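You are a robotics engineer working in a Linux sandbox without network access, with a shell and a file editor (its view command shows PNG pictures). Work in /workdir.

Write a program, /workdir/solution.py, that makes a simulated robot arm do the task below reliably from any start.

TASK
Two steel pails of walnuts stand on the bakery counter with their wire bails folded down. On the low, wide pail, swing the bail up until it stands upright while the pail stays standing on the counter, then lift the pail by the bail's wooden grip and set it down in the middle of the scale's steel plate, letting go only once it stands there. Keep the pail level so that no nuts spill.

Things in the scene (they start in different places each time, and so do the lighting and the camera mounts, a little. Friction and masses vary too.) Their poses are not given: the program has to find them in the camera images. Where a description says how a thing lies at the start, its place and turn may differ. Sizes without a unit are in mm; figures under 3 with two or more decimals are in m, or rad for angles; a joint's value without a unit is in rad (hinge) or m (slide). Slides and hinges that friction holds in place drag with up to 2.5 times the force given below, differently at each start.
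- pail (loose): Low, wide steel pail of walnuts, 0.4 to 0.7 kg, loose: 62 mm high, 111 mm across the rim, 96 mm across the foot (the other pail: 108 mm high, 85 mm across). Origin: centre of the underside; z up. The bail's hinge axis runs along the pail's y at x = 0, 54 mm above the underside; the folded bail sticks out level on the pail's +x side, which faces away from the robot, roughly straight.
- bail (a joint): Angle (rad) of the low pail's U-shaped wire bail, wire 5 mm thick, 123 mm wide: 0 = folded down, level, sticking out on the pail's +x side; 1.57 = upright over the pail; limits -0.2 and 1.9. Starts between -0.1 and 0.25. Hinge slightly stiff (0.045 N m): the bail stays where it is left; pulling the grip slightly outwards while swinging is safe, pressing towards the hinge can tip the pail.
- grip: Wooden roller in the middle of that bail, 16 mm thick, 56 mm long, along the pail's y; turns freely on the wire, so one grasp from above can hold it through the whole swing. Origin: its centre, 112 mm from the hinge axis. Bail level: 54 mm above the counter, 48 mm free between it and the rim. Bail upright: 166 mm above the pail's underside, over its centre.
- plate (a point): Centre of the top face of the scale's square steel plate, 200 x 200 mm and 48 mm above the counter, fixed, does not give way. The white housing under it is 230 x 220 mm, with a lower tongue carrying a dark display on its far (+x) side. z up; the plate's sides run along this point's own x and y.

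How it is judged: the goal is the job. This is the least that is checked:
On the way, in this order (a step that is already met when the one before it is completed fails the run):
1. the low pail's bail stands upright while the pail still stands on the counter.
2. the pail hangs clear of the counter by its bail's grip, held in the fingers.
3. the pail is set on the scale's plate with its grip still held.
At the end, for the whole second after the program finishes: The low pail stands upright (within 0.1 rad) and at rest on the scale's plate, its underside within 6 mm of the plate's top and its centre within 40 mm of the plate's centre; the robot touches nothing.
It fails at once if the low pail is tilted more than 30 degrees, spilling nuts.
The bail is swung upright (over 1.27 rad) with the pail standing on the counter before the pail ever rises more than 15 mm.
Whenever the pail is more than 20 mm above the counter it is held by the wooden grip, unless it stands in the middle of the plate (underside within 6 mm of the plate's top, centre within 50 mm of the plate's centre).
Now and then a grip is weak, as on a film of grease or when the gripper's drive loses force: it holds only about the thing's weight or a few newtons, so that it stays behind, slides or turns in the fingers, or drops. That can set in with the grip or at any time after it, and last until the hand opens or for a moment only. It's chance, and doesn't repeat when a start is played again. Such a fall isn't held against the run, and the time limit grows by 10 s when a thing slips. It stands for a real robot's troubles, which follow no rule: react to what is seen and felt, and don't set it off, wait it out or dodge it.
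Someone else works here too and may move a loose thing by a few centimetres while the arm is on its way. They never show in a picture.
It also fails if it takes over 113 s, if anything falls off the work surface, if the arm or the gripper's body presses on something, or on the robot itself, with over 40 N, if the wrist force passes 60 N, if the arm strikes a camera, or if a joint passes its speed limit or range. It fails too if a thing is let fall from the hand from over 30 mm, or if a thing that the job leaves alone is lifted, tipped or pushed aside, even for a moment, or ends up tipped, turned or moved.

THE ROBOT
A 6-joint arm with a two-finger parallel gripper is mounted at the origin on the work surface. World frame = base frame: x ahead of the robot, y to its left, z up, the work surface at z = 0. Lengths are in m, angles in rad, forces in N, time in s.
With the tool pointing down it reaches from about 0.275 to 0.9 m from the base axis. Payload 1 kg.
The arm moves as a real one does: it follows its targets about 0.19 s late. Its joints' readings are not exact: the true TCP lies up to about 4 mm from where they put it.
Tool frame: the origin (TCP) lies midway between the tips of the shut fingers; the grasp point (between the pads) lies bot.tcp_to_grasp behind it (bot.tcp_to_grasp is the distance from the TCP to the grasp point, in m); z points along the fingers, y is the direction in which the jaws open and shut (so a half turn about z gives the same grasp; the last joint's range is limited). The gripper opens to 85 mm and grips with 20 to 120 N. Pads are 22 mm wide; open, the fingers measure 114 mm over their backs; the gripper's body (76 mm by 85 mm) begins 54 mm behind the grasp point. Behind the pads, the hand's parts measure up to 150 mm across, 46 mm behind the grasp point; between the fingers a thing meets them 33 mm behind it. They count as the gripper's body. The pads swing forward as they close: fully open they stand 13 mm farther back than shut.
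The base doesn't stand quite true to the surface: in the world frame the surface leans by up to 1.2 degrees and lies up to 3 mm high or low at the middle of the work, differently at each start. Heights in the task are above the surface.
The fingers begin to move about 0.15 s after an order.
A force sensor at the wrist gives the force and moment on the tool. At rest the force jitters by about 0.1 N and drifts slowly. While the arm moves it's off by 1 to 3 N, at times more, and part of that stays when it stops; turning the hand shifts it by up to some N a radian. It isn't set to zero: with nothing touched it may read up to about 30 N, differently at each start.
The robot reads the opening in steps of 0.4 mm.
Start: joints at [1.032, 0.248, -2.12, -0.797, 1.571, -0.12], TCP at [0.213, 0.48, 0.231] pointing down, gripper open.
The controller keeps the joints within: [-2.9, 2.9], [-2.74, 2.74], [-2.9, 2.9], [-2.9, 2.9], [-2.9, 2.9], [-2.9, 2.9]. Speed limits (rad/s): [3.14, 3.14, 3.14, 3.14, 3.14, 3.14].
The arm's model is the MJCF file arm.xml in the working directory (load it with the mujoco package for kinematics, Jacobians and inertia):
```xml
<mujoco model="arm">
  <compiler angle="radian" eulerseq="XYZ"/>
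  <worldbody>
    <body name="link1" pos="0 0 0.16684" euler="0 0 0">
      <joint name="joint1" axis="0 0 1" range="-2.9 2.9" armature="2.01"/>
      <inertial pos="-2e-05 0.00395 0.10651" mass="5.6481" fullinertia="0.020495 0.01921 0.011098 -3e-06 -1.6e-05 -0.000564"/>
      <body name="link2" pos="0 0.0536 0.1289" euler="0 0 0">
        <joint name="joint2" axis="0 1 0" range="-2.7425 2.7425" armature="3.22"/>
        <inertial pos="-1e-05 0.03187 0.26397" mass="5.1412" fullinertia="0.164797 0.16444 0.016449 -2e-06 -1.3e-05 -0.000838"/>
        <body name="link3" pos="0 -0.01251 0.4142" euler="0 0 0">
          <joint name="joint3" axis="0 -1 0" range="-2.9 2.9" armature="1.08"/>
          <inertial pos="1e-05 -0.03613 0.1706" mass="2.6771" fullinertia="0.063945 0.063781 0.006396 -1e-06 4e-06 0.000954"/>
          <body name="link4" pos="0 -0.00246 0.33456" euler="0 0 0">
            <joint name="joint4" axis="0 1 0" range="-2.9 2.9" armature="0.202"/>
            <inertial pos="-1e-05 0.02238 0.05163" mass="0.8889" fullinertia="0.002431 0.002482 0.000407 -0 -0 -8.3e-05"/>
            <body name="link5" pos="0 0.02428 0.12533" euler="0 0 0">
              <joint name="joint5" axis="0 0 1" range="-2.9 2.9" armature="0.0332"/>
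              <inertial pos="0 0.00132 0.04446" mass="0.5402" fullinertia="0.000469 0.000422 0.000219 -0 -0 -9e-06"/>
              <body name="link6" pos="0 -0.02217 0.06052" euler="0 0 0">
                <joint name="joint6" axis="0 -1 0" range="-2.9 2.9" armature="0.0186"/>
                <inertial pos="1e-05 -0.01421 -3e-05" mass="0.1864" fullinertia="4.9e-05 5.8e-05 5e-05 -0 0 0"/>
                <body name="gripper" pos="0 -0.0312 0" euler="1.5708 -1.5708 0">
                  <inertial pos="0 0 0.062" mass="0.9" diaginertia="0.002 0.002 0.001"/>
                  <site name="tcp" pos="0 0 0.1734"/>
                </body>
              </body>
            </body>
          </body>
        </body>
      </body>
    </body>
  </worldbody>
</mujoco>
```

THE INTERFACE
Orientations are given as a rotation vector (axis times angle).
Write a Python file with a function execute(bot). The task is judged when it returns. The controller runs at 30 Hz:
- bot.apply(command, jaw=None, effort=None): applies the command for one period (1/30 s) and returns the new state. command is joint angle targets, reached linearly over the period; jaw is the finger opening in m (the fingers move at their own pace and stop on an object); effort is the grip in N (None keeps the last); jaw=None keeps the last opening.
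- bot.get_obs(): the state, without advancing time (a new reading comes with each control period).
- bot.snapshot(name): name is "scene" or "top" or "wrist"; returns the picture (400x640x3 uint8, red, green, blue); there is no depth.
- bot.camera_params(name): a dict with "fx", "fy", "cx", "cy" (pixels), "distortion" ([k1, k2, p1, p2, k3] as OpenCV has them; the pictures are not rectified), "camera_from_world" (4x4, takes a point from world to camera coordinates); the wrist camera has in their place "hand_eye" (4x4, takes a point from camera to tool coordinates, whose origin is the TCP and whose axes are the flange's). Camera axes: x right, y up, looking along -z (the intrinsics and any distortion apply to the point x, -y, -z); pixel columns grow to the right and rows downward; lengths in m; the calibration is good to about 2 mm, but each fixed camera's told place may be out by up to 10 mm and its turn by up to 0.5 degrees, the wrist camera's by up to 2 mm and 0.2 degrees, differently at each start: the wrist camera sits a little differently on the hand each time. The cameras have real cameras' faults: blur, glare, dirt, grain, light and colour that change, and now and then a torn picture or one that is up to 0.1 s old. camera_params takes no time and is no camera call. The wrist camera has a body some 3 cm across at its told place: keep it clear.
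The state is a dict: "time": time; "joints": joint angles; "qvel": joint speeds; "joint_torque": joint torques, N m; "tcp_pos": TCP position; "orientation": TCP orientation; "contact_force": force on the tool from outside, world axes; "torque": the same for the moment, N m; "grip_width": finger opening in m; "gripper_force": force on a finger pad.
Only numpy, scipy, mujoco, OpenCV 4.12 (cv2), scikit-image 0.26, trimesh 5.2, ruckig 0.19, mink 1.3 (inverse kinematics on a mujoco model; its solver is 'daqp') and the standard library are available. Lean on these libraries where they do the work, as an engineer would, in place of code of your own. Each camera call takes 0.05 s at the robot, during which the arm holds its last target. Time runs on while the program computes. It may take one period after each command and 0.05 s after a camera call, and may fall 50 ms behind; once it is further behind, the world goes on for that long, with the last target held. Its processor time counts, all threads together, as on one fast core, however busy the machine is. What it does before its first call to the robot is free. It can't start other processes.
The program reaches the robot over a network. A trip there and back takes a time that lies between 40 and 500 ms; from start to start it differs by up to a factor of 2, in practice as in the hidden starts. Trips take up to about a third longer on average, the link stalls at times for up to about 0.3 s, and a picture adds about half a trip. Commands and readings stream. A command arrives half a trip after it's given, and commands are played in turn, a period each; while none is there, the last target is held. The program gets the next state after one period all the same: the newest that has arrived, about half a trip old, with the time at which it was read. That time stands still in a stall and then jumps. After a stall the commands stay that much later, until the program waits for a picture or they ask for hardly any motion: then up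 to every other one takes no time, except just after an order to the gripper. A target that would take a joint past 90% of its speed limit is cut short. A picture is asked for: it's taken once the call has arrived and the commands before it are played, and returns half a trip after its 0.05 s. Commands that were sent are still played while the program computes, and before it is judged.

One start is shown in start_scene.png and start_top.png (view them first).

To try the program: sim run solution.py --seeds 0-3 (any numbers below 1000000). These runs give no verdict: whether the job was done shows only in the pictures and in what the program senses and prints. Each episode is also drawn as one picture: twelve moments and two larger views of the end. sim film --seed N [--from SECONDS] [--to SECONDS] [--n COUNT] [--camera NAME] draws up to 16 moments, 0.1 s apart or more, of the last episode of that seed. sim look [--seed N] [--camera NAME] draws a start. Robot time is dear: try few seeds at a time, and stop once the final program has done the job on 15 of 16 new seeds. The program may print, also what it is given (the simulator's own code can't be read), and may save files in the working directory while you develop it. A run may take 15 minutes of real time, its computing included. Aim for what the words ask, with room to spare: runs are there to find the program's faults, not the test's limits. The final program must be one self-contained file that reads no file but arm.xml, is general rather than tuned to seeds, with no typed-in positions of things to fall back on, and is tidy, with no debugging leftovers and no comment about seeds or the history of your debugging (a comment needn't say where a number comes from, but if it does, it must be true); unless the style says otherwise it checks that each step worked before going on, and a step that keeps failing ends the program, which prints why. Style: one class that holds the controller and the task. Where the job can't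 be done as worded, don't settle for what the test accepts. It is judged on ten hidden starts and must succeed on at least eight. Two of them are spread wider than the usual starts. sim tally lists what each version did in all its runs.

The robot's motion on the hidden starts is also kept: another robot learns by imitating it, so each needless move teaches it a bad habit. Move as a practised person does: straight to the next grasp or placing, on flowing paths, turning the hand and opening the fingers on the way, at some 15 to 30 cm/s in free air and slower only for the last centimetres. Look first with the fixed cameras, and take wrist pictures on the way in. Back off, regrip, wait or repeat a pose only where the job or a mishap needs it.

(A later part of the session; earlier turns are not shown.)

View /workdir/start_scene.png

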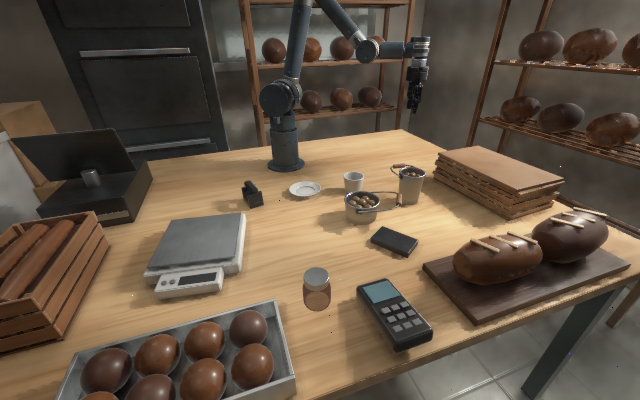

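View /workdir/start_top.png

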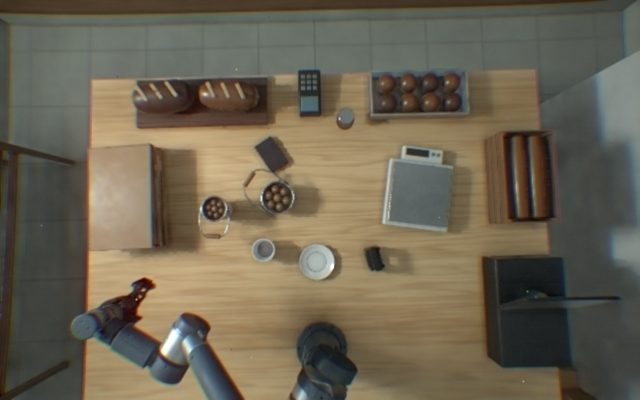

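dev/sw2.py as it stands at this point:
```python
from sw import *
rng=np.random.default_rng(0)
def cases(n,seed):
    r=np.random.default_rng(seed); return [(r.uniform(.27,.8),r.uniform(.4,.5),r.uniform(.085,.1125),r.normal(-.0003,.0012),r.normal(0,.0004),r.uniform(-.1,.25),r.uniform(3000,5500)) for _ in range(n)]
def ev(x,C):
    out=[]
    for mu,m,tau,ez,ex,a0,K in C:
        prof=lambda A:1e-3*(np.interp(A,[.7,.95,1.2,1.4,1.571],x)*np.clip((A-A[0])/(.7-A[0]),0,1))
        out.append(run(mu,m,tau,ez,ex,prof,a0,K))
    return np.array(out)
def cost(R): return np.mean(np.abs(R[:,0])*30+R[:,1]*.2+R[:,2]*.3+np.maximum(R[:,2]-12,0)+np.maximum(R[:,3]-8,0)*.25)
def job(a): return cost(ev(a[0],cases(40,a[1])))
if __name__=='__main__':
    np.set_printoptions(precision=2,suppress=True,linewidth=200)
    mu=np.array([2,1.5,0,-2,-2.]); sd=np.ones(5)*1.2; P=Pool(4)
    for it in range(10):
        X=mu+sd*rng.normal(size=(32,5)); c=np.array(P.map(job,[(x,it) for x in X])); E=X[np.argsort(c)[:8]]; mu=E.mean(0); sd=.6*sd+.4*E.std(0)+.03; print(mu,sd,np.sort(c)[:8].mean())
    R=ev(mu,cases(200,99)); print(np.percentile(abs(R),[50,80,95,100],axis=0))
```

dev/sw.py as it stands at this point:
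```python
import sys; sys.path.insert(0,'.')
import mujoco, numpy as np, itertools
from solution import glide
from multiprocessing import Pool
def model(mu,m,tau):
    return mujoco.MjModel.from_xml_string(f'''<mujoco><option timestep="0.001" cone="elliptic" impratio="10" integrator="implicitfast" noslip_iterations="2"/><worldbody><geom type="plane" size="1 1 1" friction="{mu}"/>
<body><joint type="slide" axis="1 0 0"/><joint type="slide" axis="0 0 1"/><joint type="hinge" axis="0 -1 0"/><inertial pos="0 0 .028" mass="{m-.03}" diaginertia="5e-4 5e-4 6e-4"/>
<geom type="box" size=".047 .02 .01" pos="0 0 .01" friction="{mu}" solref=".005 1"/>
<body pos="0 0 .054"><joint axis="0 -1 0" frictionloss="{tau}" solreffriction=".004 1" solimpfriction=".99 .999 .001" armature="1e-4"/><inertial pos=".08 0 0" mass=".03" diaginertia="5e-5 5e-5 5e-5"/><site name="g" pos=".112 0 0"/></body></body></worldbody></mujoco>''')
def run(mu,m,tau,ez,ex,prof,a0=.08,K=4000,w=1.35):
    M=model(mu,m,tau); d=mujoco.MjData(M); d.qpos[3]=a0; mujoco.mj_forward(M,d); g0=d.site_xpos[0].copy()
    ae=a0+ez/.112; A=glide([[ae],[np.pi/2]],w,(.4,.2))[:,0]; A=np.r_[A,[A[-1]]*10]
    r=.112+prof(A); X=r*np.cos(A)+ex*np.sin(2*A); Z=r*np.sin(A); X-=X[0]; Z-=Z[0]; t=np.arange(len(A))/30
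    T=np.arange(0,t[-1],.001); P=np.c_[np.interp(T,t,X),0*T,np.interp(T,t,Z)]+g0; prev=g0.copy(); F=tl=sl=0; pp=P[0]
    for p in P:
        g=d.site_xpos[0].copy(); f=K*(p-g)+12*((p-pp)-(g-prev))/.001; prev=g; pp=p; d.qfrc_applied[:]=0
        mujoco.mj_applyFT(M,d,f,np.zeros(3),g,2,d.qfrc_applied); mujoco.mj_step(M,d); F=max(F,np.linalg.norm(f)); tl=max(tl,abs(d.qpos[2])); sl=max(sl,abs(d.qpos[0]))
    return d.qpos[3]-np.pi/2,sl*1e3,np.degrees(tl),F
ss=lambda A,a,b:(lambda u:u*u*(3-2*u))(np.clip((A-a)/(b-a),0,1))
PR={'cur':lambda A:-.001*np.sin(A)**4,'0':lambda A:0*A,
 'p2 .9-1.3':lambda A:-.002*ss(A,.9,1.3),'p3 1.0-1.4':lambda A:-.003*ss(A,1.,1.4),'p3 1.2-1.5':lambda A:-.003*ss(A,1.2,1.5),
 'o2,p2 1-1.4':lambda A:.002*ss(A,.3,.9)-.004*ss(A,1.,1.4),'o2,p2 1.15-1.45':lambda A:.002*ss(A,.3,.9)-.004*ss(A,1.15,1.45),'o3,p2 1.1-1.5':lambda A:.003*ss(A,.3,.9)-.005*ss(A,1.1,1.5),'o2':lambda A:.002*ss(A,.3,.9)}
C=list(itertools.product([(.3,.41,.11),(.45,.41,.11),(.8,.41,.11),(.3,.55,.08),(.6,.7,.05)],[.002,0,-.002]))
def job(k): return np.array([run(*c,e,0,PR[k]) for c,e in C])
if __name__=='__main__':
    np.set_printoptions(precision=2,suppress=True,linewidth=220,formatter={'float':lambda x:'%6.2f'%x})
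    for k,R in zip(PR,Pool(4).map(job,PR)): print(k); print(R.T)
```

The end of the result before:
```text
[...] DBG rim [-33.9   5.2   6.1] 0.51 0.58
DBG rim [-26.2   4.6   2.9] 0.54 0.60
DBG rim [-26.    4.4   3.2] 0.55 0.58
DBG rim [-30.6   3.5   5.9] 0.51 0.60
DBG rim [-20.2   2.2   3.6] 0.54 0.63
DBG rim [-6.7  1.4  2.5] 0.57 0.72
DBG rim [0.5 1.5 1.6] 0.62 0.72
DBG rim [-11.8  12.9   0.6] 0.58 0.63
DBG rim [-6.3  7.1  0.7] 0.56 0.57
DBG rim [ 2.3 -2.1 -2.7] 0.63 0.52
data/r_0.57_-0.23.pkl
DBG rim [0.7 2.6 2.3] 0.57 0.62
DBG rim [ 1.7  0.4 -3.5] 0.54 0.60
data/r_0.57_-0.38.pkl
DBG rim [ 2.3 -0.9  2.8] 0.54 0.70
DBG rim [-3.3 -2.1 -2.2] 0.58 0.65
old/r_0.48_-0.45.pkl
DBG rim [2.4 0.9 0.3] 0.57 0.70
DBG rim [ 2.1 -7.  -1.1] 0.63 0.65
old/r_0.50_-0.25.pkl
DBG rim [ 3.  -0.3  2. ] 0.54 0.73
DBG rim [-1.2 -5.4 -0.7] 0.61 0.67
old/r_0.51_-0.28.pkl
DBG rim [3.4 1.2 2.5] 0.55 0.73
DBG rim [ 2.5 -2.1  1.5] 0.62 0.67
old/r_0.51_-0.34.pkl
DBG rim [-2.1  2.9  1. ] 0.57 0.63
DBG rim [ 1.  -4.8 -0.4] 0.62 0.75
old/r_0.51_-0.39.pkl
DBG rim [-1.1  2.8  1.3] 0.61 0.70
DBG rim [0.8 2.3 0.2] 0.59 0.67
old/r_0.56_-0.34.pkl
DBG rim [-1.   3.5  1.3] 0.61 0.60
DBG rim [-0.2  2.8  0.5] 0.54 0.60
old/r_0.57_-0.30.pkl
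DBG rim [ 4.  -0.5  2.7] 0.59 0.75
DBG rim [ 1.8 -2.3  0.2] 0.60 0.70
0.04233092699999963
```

```bash
cd /workdir; mv data/r_* old/; sim run solution.py --seeds 5,7,34,44,99,21
```

```text
seed 5: ran (19.02 s, 0.52 s of it while the program computed)
  peaks (forces smoothed over 0.04 s; joint_speed as a share of its limit): {'wrist_N': 9.59, 'joint_speed': 0.27}
  printed:
    DBG survey [ 0.411  0.327 -0.04 ] [ 0.566 -0.224  0.   ] [0.434 0.055]
    DBG rim [-0.2 -7.1  2.4] 0.70 0.82
    DBG pail [ 0.4109  0.3202  0.002  -0.0293  0.0045 -0.0003  0.0675] 0.78 0.79
    DBG grasp 5.4917 0.014467 48.67697775363922 [-0.4411 -0.0815 -0.1843] [-2.  0.  0.]
    DBG rim [5.4 2.2 0.6] 0.58 0.65
    DBG swing 8.0083 [ 0.3001 -2.4211  5.5036] 49.31538462638855
    DBG plate [ 0.5737 -0.2303  0.039   0.0006  0.0014  0.0018] [ 7.6507 -6.3087 -8.987 ] 0.7361111111111112
    DBG rim [-1.3  2.  -4.2] 0.57 0.60
    DBG hover 12.525 [ 0.7124  0.484  -6.1876] 48.72108578681946
    DBG rest 14.4667 0.08001159973513783 [ 0.1431 -0.1179  0.5112]
    DBG touch 15.7417 5.850312756604131 -2.985389493221995
    DBG end 17.5333 [ 3. -3.] 0.6042587757110596
    The pail stands on the scale.
seed 7: ran (24.03 s, 0.45 s of it while the program computed)
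  peaks (forces smoothed over 0.04 s; joint_speed as a share of its limit): {'wrist_N': 9.42, 'joint_speed': 0.26}
  printed:
    DBG survey [ 0.448  0.11  -0.04 ] [ 0.494  -0.254  -0.0982] [0.503 0.328]
    DBG rim [-1.4 -0.1 -0.6] 0.75 0.70
    DBG pail [ 0.4468  0.1101 -0.001  -0.0488  0.0056  0.0002  0.0758] 0.80 0.83
    DBG grasp 6.7417 0.014467 48.63337218761444 [ 0.3587 -0.3017 -0.6056] [-4.  2.  0.]
    DBG rim [-28.7   4.2   3. ] 0.55 0.60
    DBG swing 9.55 [ 0.7626 -0.0691 -1.5463] 48.69237720966339
    DBG rim [-29.3   4.3   2.5] 0.52 0.57
    DBG swing 11.8417 [ 1.6305 -0.3595  1.6449] 49.04186010360718
    DBG rim [-4.7  2.9  2.4] 0.57 0.65
    DBG swing 13.4917 [ 1.3279 -2.0122  4.0333] 49.223949909210205
    DBG plate [ 0.4957 -0.2594  0.0434 -0.1237  0.0001 -0.0008] [ 1.7197 -5.3794 -4.6135] 0.7222222222222222
    DBG rim [0.3 4.1 3.4] 0.60 0.60
    DBG hover 17.425 [ 0.3086 -0.3397 -4.465 ] 48.69088053703308
    DBG rest 19.4583 0.1700509778948982 [-0.152   0.0968  0.1988]
    DBG touch 20.425 4.259468804625056 -1.6243334248174632
    DBG end 22.4917 [-3.  6.] 0.6568319797515869
    The pail stands on the scale.
seed 34: ran (19.93 s, 0.47 s of it while the program computed)
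  peaks (forces smoothed over 0.04 s; joint_speed as a share of its limit): {'wrist_N': 7.38, 'joint_speed': 0.23}
  printed:
    DBG survey [ 0.415  0.428 -0.16 ] [ 0.512  -0.29    0.0982] [0.473 0.007]
    DBG rim [ 2.7  4.4 -0.9] 0.71 0.83
    DBG pail [ 0.4177  0.4325 -0.0016 -0.065   0.004   0.0013 -0.0384] 0.78 0.84
    DBG grasp 5.9583 0.014467 48.65081191062927 [-0.4473 -0.2035 -0.2471] [-2.  0.  0.]
    DBG rim [2.4 0.4 1.3] 0.55 0.73
    DBG swing 8.8083 [ 0.8163 -2.3498  6.1411] 49.380077719688416
    DBG plate [ 0.5115 -0.2936  0.041   0.1293  0.0006  0.0025] [-0.5345 -3.6102 -7.0397] 0.8333333333333334
    DBG rim [-0.2 -0.  -2.8] 0.58 0.58
    DBG hover 14.05 [ 0.1435  0.5971 -6.0463] 48.733370304107666
    DBG rest 16.1917 8.41063364601117 [ 1.5459 -1.549   3.3911]
    DBG touch 16.1917 8.41063364601117 1.8910999249054663
    DBG end 18.3083 [ 0. -6.] 0.6165419220924377
    The pail stands on the scale.
seed 44: ran (18.65 s, 0.5 s of it while the program computed)
  peaks (forces smoothed over 0.04 s; joint_speed as a share of its limit): {'wrist_N': 7.12, 'joint_speed': 0.41}
  printed:
    DBG survey [0.446 0.176 0.74 ] [ 0.476  -0.224   0.1963] [0.431 0.04 ]
    DBG rim [-8.8 -1.8 -5.4] 0.75 0.80
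    DBG pail [ 0.4372  0.1743 -0.0059  0.7292  0.0004  0.      0.1968] 0.78 1.00
    DBG grasp 6.1083 0.014467 48.66190731525421 [-0.6551 -0.7363  0.4724] [0. 0. 0.]
    DBG rim [-2.6 -2.1  1.8] 0.58 0.72
    DBG swing 8.625 [ 0.4916  0.2121 -5.226 ] 48.69340717792511
    DBG plate [ 0.4724 -0.2326  0.0494  0.2144 -0.0039 -0.0021] [-3.6128 -8.6338  1.3967] 0.7916666666666666
    DBG rim [ 2.  -0.9  2.7] 0.64 0.63
    DBG hover 12.7417 [ 0.7361  0.0763 -6.0131] 48.70802700519562
    DBG rest 15.1583 5.230825664828987 [ 0.6857 -0.4171  0.9852]
    DBG touch 15.1583 5.230825664828987 -0.5148371765940893
    DBG end 17.1167 [0. 0.] 0.6392548084259033
    The pail stands on the scale.
seed 99: ran (21.57 s, 0.45 s of it while the program computed)
  peaks (forces smoothed over 0.04 s; joint_speed as a share of its limit): {'wrist_N': 6.16, 'joint_speed': 0.43}; upsets: ['pail was moved 22 mm at 3.1 s']
  printed:
    DBG survey [0.446 0.073 1.04 ] [ 0.47   -0.35   -0.0982] [0.488 0.286]
    DBG rim [-16.3 -17.9  -4.3] 0.75 0.95
    DBG pail [ 0.4298  0.0551 -0.0047  1.0826  0.0008  0.0008  0.025 ] 0.88 1.00
    DBG grasp 8.975 0.014467 48.62858712673187 [-0.3497  0.221  -0.4805] [-8. -2.  0.]
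    DBG rim [-1.8  1.3  0.1] 0.64 0.55
    DBG swing 11.8167 [0.0433 0.8028 3.7381] 49.16764318943024
    DBG plate [ 0.4684 -0.3671  0.0476 -0.0987 -0.001  -0.0016] [ -1.5747 -17.0929  -0.4213] 0.625
    DBG rim [-0.5  1.9  1.4] 0.55 0.65
    DBG hover 15.85 [-0.2098  0.6573 -5.1378] 48.68813931941986
    DBG rest 17.95 4.782792501110761 [ 0.9357 -0.6374  1.8846]
    DBG touch 17.95 4.782792501110761 0.38464914939712175
    DBG end 20.0 [0. 6.] 0.6288318037986755
    The pail stands on the scale.
seed 21: ran (18.02 s, 0.39 s of it while the program computed)
  peaks (forces smoothed over 0.04 s; joint_speed as a share of its limit): {'wrist_N': 8.08, 'joint_speed': 0.17}
  printed:
    DBG survey [ 0.543  0.269 -1.03 ] [ 0.452  -0.242   0.1963] [0.494 0.055]
    DBG rim [ -7.9 -14.1  -1.7] 0.75 0.73
    DBG pail [ 0.535   0.2548 -0.002  -1.0017  0.0015 -0.0005 -0.0356] 0.70 0.93
    DBG grasp 5.8083 0.014467 48.611451387405396 [-0.5377  0.4198  0.0657] [-2.  2.  0.]
    DBG rim [ 1.3 -2.7  1.5] 0.56 0.73
    DBG swing 8.3917 [2.402  0.6478 4.5609] 49.231054186820984
    DBG plate [ 0.4437 -0.257   0.0499  0.2406 -0.0016  0.0044] [ -8.2673 -14.9999   1.9077] 0.6805555555555556
    DBG rim [-3.1 -0.8 -1.6] 0.63 0.65
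    DBG hover 12.65 [-0.3752 -0.812  -6.0501] 48.76581251621246
    DBG rest 14.5417 11.005915342270704 [ 2.2537 -1.2632  3.5628]
    DBG touch 14.5417 11.005915342270704 2.0627755218335664
    DBG end 16.5167 [-3. -9.] 0.6136946082115173
    The pail stands on the scale.
seed 5 drawn, picture: /workdir/pics/film_25_5.png
seed 7 drawn, picture: /workdir/pics/film_25_7.png
seed 21 drawn, picture: /workdir/pics/film_25_21.png
seed 34 drawn, picture: /workdir/pics/film_25_34.png
seed 44 drawn, picture: /workdir/pics/film_25_44.png
seed 99 drawn, picture: /workdir/pics/film_25_99.png
6 run
```

```bash
cd /workdir; python - <<'E'
import pickle,numpy as np,cv2
np.set_printoptions(precision=4,suppress=True,linewidth=200)
D=pickle.load(open('data/r_0.50_-0.26.pkl','rb')); P=D['pics']
a,b=P[2][4],P[5][4]
for h,o in D['log'][a+22:b+1:2]: print(round(o['time'],2),h[[0,2]],o['tcp_pos'][[0,2]],(o['contact_force']-P[1][3]['contact_force']).round(1), round(np.hypot(o['tcp_pos'][0]-.4468,o['tcp_pos'][2]+.0207-.053),4))
E
cat > dev/sw4.py <<'E'
from sw2 import *
np.set_printoptions(precision=2,suppress=True,linewidth=200)
for mu in (.2,.23,.26,.3,.35):
  for ez in (0,-.001,-.002): print(mu,ez,ev([1.8,.9,-.5,-1.1,-1.1],[(mu,.45,.11,ez,0,.08,4000)]),ev([1.8,0,-2,-3,-2.5],[(mu,.45,.11,ez,0,.08,4000)]))
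E
python dev/sw4.py
```

```text
7.57 [0.5298 0.1097] [0.5586 0.0409] [ 0.2 -0.2  0.7] 0.1121
7.6 [0.5223 0.1167] [0.5586 0.0409] [ 0.2 -0.1  0.7] 0.1121
7.67 [0.5142 0.1228] [0.5584 0.0411] [ 1.1  0.2 -1.5] 0.1119
7.73 [0.5056 0.1282] [0.5579 0.0431] [ 0. -0. -2.] 0.1116
7.84 [0.4965 0.1326] [0.5586 0.0519] [ 0.5 -0.2 -2.2] 0.1135
7.91 [0.4871 0.1362] [0.5577 0.0592] [ 0.3  0.1 -1.8] 0.1141
7.97 [0.4778 0.1391] [0.5558 0.0669] [-0.7 -0.3 -0.4] 0.1144
8.11 [0.469 0.141] [0.5502 0.0816] [ 0.6 -0.2 -1.8] 0.1146
8.18 [0.4614 0.1422] [0.5459 0.0898] [-0.6 -0.3 -1.9] 0.1146
8.22 [0.4555 0.1428] [0.5434 0.0945] [-0.8 -0.2 -1.1] 0.1149
8.23 [0.4512 0.1431] [0.5426 0.096 ] [-0.2 -0.2 -1.1] 0.1151
8.3 [0.4485 0.1432] [0.5399 0.1004] [ 1.4 -0.1 -1.3] 0.1154
8.37 [0.4472 0.1432] [0.5355 0.1049] [ 1.6 -0.3 -2.3] 0.1146
8.46 [0.4469 0.1432] [0.5271 0.1128] [ 1.1  0.1 -1.5] 0.1137
8.53 [0.4469 0.1432] [0.5202 0.1191] [ 0.9  0.  -1. ] 0.1137
8.59 [0.4469 0.1432] [0.5125 0.125 ] [ 1.2  0.1 -0.5] 0.1136
8.7 [0.4469 0.1432] [0.4984 0.1329] [ 1.4 -0.4 -1.2] 0.113
9.58 [0.4469 0.143 ] [0.4471 0.1432] [ 0.8 -0.1 -1.7] 0.1109
9.65 [0.4469 0.1419] [0.447  0.1432] [ 0.7 -0.1 -1.6] 0.1109
9.72 [0.4469 0.1405] [0.4469 0.1432] [ 0.7 -0.1 -1.6] 0.1109
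9.78 [0.4469 0.1392] [0.4469 0.1432] [ 0.7 -0.1 -1.6] 0.1109
9.84 [0.4469 0.1389] [0.4469 0.1432] [ 0.7 -0.2 -1.6] 0.1109
9.91 [0.4466 0.1389] [0.4469 0.1432] [ 0.8 -0.  -1.5] 0.1109
9.99 [0.4455 0.139 ] [0.4469 0.1432] [ 0.7 -0.1 -1.6] 0.1109
10.06 [0.4431 0.1395] [0.4469 0.1432] [ 0.7  0.  -1.6] 0.1109
10.12 [0.4393 0.1401] [0.4469 0.1432] [ 0.7  0.  -1.5] 0.1109
10.18 [0.4347 0.1407] [0.4469 0.1432] [ 0.7 -0.1 -1.7] 0.1109
10.24 [0.4299 0.1411] [0.4469 0.1432] [ 0.8 -0.1 -1.7] 0.1109
10.31 [0.4254 0.1414] [0.4469 0.1432] [ 0.5 -0.  -2.2] 0.1109
10.38 [0.4217 0.1415] [0.4469 0.1432] [-0.1 -0.1 -2.6] 0.1109
10.48 [0.4194 0.1416] [0.4479 0.1424] [ 1.  -0.2 -1. ] 0.1101
10.55 [0.4184 0.1416] [0.448  0.1415] [-0.3 -0.3  2.1] 0.1092
10.59 [0.4182 0.1416] [0.4483 0.1415] [ 0.1 -0.2  3.3] 0.1092
10.65 [0.4182 0.1416] [0.4484 0.1414] [ 1.1 -0.3  3.6] 0.1091
10.72 [0.4182 0.1416] [0.4479 0.1414] [ 1.9 -0.2  5. ] 0.1091
10.78 [0.4182 0.1416] [0.4467 0.1413] [ 3.1 -0.5  8. ] 0.109
11.91 [0.418  0.1416] [0.4178 0.1412] [ 1.5 -0.2  1.5] 0.1127
11.93 [0.4168 0.1417] [0.4178 0.1412] [ 1.7 -0.2  1.4] 0.1127
12.04 [0.4144 0.1422] [0.4178 0.1412] [ 1.5 -0.2  1. ] 0.1127
12.11 [0.4106 0.1428] [0.4178 0.1412] [ 1.5 -0.2  0.9] 0.1127
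12.11 [0.4059 0.1434] [0.4178 0.1412] [ 1.5 -0.2  0.9] 0.1127
12.18 [0.401  0.1439] [0.4178 0.1412] [ 1.4 -0.3  0.6] 0.1127
12.24 [0.3964 0.1442] [0.4177 0.1412] [ 1.4 -0.2  0.6] 0.1127
12.31 [0.3926 0.1443] [0.4177 0.1412] [ 1.5 -0.2  0.4] 0.1127
12.43 [0.3902 0.1444] [0.4177 0.1412] [ 1.4 -0.3  0.1] 0.1128
12.49 [0.3891 0.1444] [0.4177 0.1412] [ 1.3 -0.3 -0.2] 0.1128
12.54 [0.3889 0.1444] [0.4176 0.1413] [ 1.3 -0.4 -0.9] 0.1128
12.57 [0.3889 0.1444] [0.4174 0.1413] [ 1.4 -0.4 -0.9] 0.1129
12.64 [0.3889 0.1444] [0.4162 0.1413] [ 1.4  0.1 -1.5] 0.1133
12.71 [0.3889 0.1444] [0.414  0.1416] [ 0.9  0.1 -1.6] 0.1142
0.2 0 [[-0.22 21.9   0.86  2.95]] [[-0.28 27.94  1.08  2.3 ]]
0.2 -0.001 [[-0.2  18.46  1.32  3.31]] [[-0.25 24.71  1.27  2.49]]
0.2 -0.002 [[-0.18 15.18  1.98  3.61]] [[-0.22 20.74  1.38  2.78]]
0.23 0 [[-0.16 17.47  0.04  2.17]] [[-0.26 26.68  0.68  2.17]]
0.23 -0.001 [[-0.12 13.09  0.16  2.53]] [[-0.22 22.34  0.6   2.34]]
0.23 -0.002 [[-0.09 10.09  0.88  4.59]] [[-0.16 17.2   0.4   3.1 ]]
0.26 0 [[-0.03  3.17  0.05  4.39]] [[-0.14 14.59  0.05  6.22]]
0.26 -0.001 [[0.   2.6  0.05 2.26]] [[-0.07  7.31  0.05  5.2 ]]
0.26 -0.002 [[-0.03  3.5   0.71  3.66]] [[-0.03  3.37  0.07  2.48]]
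0.3 0 [[-0.01  1.71  0.05  4.56]] [[-0.07  6.87  0.05  9.13]]
0.3 -0.001 [[0.02 2.59 0.04 2.53]] [[-0.03  3.2   0.06  5.97]]
0.3 -0.002 [[0.01 3.37 0.84 2.43]] [[0.01 3.34 0.06 4.94]]
0.35 0 [[0.01 1.62 0.04 5.52]] [[-0.03  2.65  0.06 10.07]]
0.35 -0.001 [[0.02 2.54 0.04 2.5 ]] [[0.   2.51 0.06 8.42]]
0.35 -0.002 [[0.01 3.32 0.84 2.47]] [[0.02 3.29 0.04 6.  ]]
```

```bash
cd /workdir; sed -i 's/K=4000,w=1.35)/K=4000,w=1.35,over=0)/; s/glide(\[\[ae\],\[np.pi\/2\]\]/glide([[ae],[np.pi\/2+over]]/' dev/sw.py; cat > dev/sw5.py <<'E'
from sw import *
rng=np.random.default_rng(0)
def cases(n,seed):
    r=np.random.default_rng(seed); return [(np.exp(r.uniform(np.log(.2),np.log(.6))),r.uniform(.4,.55),r.uniform(.075,.1125),r.normal(-.0003,.0011),r.normal(0,.0005),r.uniform(-.1,.25),r.uniform(3000,5500)) for _ in range(n)]
def ev(x,C):
    out=[]
    for mu,m,tau,ez,ex,a0,K in C:
        prof=lambda A:1e-3*np.interp(A,[.7,.95,1.2,1.4,1.571],x[:5])*np.minimum(np.arange(len(A))/13.5,1)
        out.append(run(mu,m,tau,ez,ex,prof,a0,K,np.clip(x[5],1,2.1),x[6]*.03))
    return np.array(out)
def cost(R): return np.mean(np.maximum(np.abs(R[:,0])-.04,0)*30+R[:,1]*.15+R[:,2]*.2+np.maximum(R[:,2]-12,0)+np.maximum(R[:,3]-8,0)*.2)
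def job(a): return cost(ev(a[0],cases(100,a[1])))
def job2(x): return ev(x,cases(600,77))
def rep(X):
    for x,R in zip(X,Pool(4).map(job2,X)): print(np.round(x,2),'short>.1: %d >.2: %d slide>10: %d tilt>4: %d >8: %d >15: %d F>15: %d'%((abs(R[:,0])>.1).sum(),(abs(R[:,0])>.2).sum(),(R[:,1]>10).sum(),(R[:,2]>4).sum(),(R[:,2]>8).sum(),(R[:,2]>15).sum(),(R[:,3]>15).sum()))
if __name__=='__main__':
    np.set_printoptions(precision=2,suppress=True,linewidth=200)
    mu=np.array([2,1.5,.5,0,-.5,1.6,0]); sd=np.array([1,1,1,1,1,.3,1.]); P=Pool(4)
    for it in range(9):
        X=mu+sd*rng.normal(size=(32,7)); c=np.array(P.map(job,[(x,it) for x in X])); E=X[np.argsort(c)[:8]]; mu=E.mean(0); sd=.6*sd+.4*E.std(0)+.02; print(mu,sd,np.sort(c)[:8].mean())
    rep([mu,[1.8,.9,-.5,-1.1,-1.1,1.35,0],[1.8,.9,-.5,-1.1,-1.1,2,0],[2,1.5,.7,0,-.5,1.35,0],[2,1.5,.7,0,-.5,2,0],[2,2,1.5,1,0,1.8,0],[3,3,3,3,2,1.8,0],[2,1.5,.7,0,-1,1.8,1]])
E
time python dev/sw5.py
```

```text
[ 1.69  1.3   0.18 -0.01 -0.86  1.59 -0.14] [0.97 0.89 0.87 0.89 0.85 0.38 0.91] 0.7963478621487685
[ 0.78  0.81  0.27 -0.54 -0.8   1.63  0.14] [0.96 0.75 0.72 0.7  0.82 0.37 0.81] 0.5582523143366478
[ 1.04  1.04  0.22 -0.22 -0.99  1.92 -0.08] [0.79 0.8  0.6  0.61 0.79 0.36 0.8 ] 1.4753742965964016
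[ 0.82  0.93  0.28 -0.33 -1.09  1.87 -0.1 ] [0.57 0.56 0.46 0.5  0.61 0.37 0.7 ] 0.5464530623129038
[ 0.97  0.8   0.17 -0.18 -0.91  2.03  0.37] [0.47 0.53 0.53 0.48 0.52 0.39 0.68] 0.6168825928082595
[ 1.4   0.73 -0.05 -0.26 -1.    2.09  0.39] [0.41 0.49 0.52 0.49 0.51 0.43 0.59] 1.140135519462077
[ 1.22  0.75  0.1  -0.23 -0.82  2.14  0.25] [0.34 0.45 0.43 0.39 0.52 0.42 0.52] 0.6873079328938498
[ 0.92  0.42  0.03 -0.25 -0.84  2.36  0.28] [0.29 0.5  0.44 0.33 0.45 0.4  0.45] 0.4538220912087839
[ 1.02  0.5   0.1  -0.28 -0.64  2.29  0.34] [0.29 0.48 0.39 0.3  0.37 0.38 0.46] 0.7080648861049341
[ 1.02  0.5   0.1  -0.28 -0.64  2.29  0.34] short>.1: 19 >.2: 6 slide>10: 25 tilt>4: 6 >8: 3 >15: 1 F>15: 1
[ 1.8   0.9  -0.5  -1.1  -1.1   1.35  0.  ] short>.1: 39 >.2: 10 slide>10: 38 tilt>4: 5 >8: 4 >15: 0 F>15: 1
[ 1.8  0.9 -0.5 -1.1 -1.1  2.   0. ] short>.1: 37 >.2: 9 slide>10: 38 tilt>4: 2 >8: 0 >15: 0 F>15: 1
[ 2.    1.5   0.7   0.   -0.5   1.35  0.  ] short>.1: 24 >.2: 7 slide>10: 21 tilt>4: 11 >8: 5 >15: 0 F>15: 0
[ 2.   1.5  0.7  0.  -0.5  2.   0. ] short>.1: 18 >.2: 5 slide>10: 16 tilt>4: 7 >8: 2 >15: 0 F>15: 0
[2.  2.  1.5 1.  0.  1.8 0. ] short>.1: 20 >.2: 9 slide>10: 24 tilt>4: 20 >8: 5 >15: 0 F>15: 0
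[3.  3.  3.  3.  2.  1.8 0. ] short>.1: 49 >.2: 18 slide>10: 111 tilt>4: 186 >8: 13 >15: 0 F>15: 0
[ 2.   1.5  0.7  0.  -1.   1.8  1. ] short>.1: 12 >.2: 6 slide>10: 18 tilt>4: 8 >8: 3 >15: 0 F>15: 4

real	4m7.293s
user	15m37.141s
sys	0m2.247s
```

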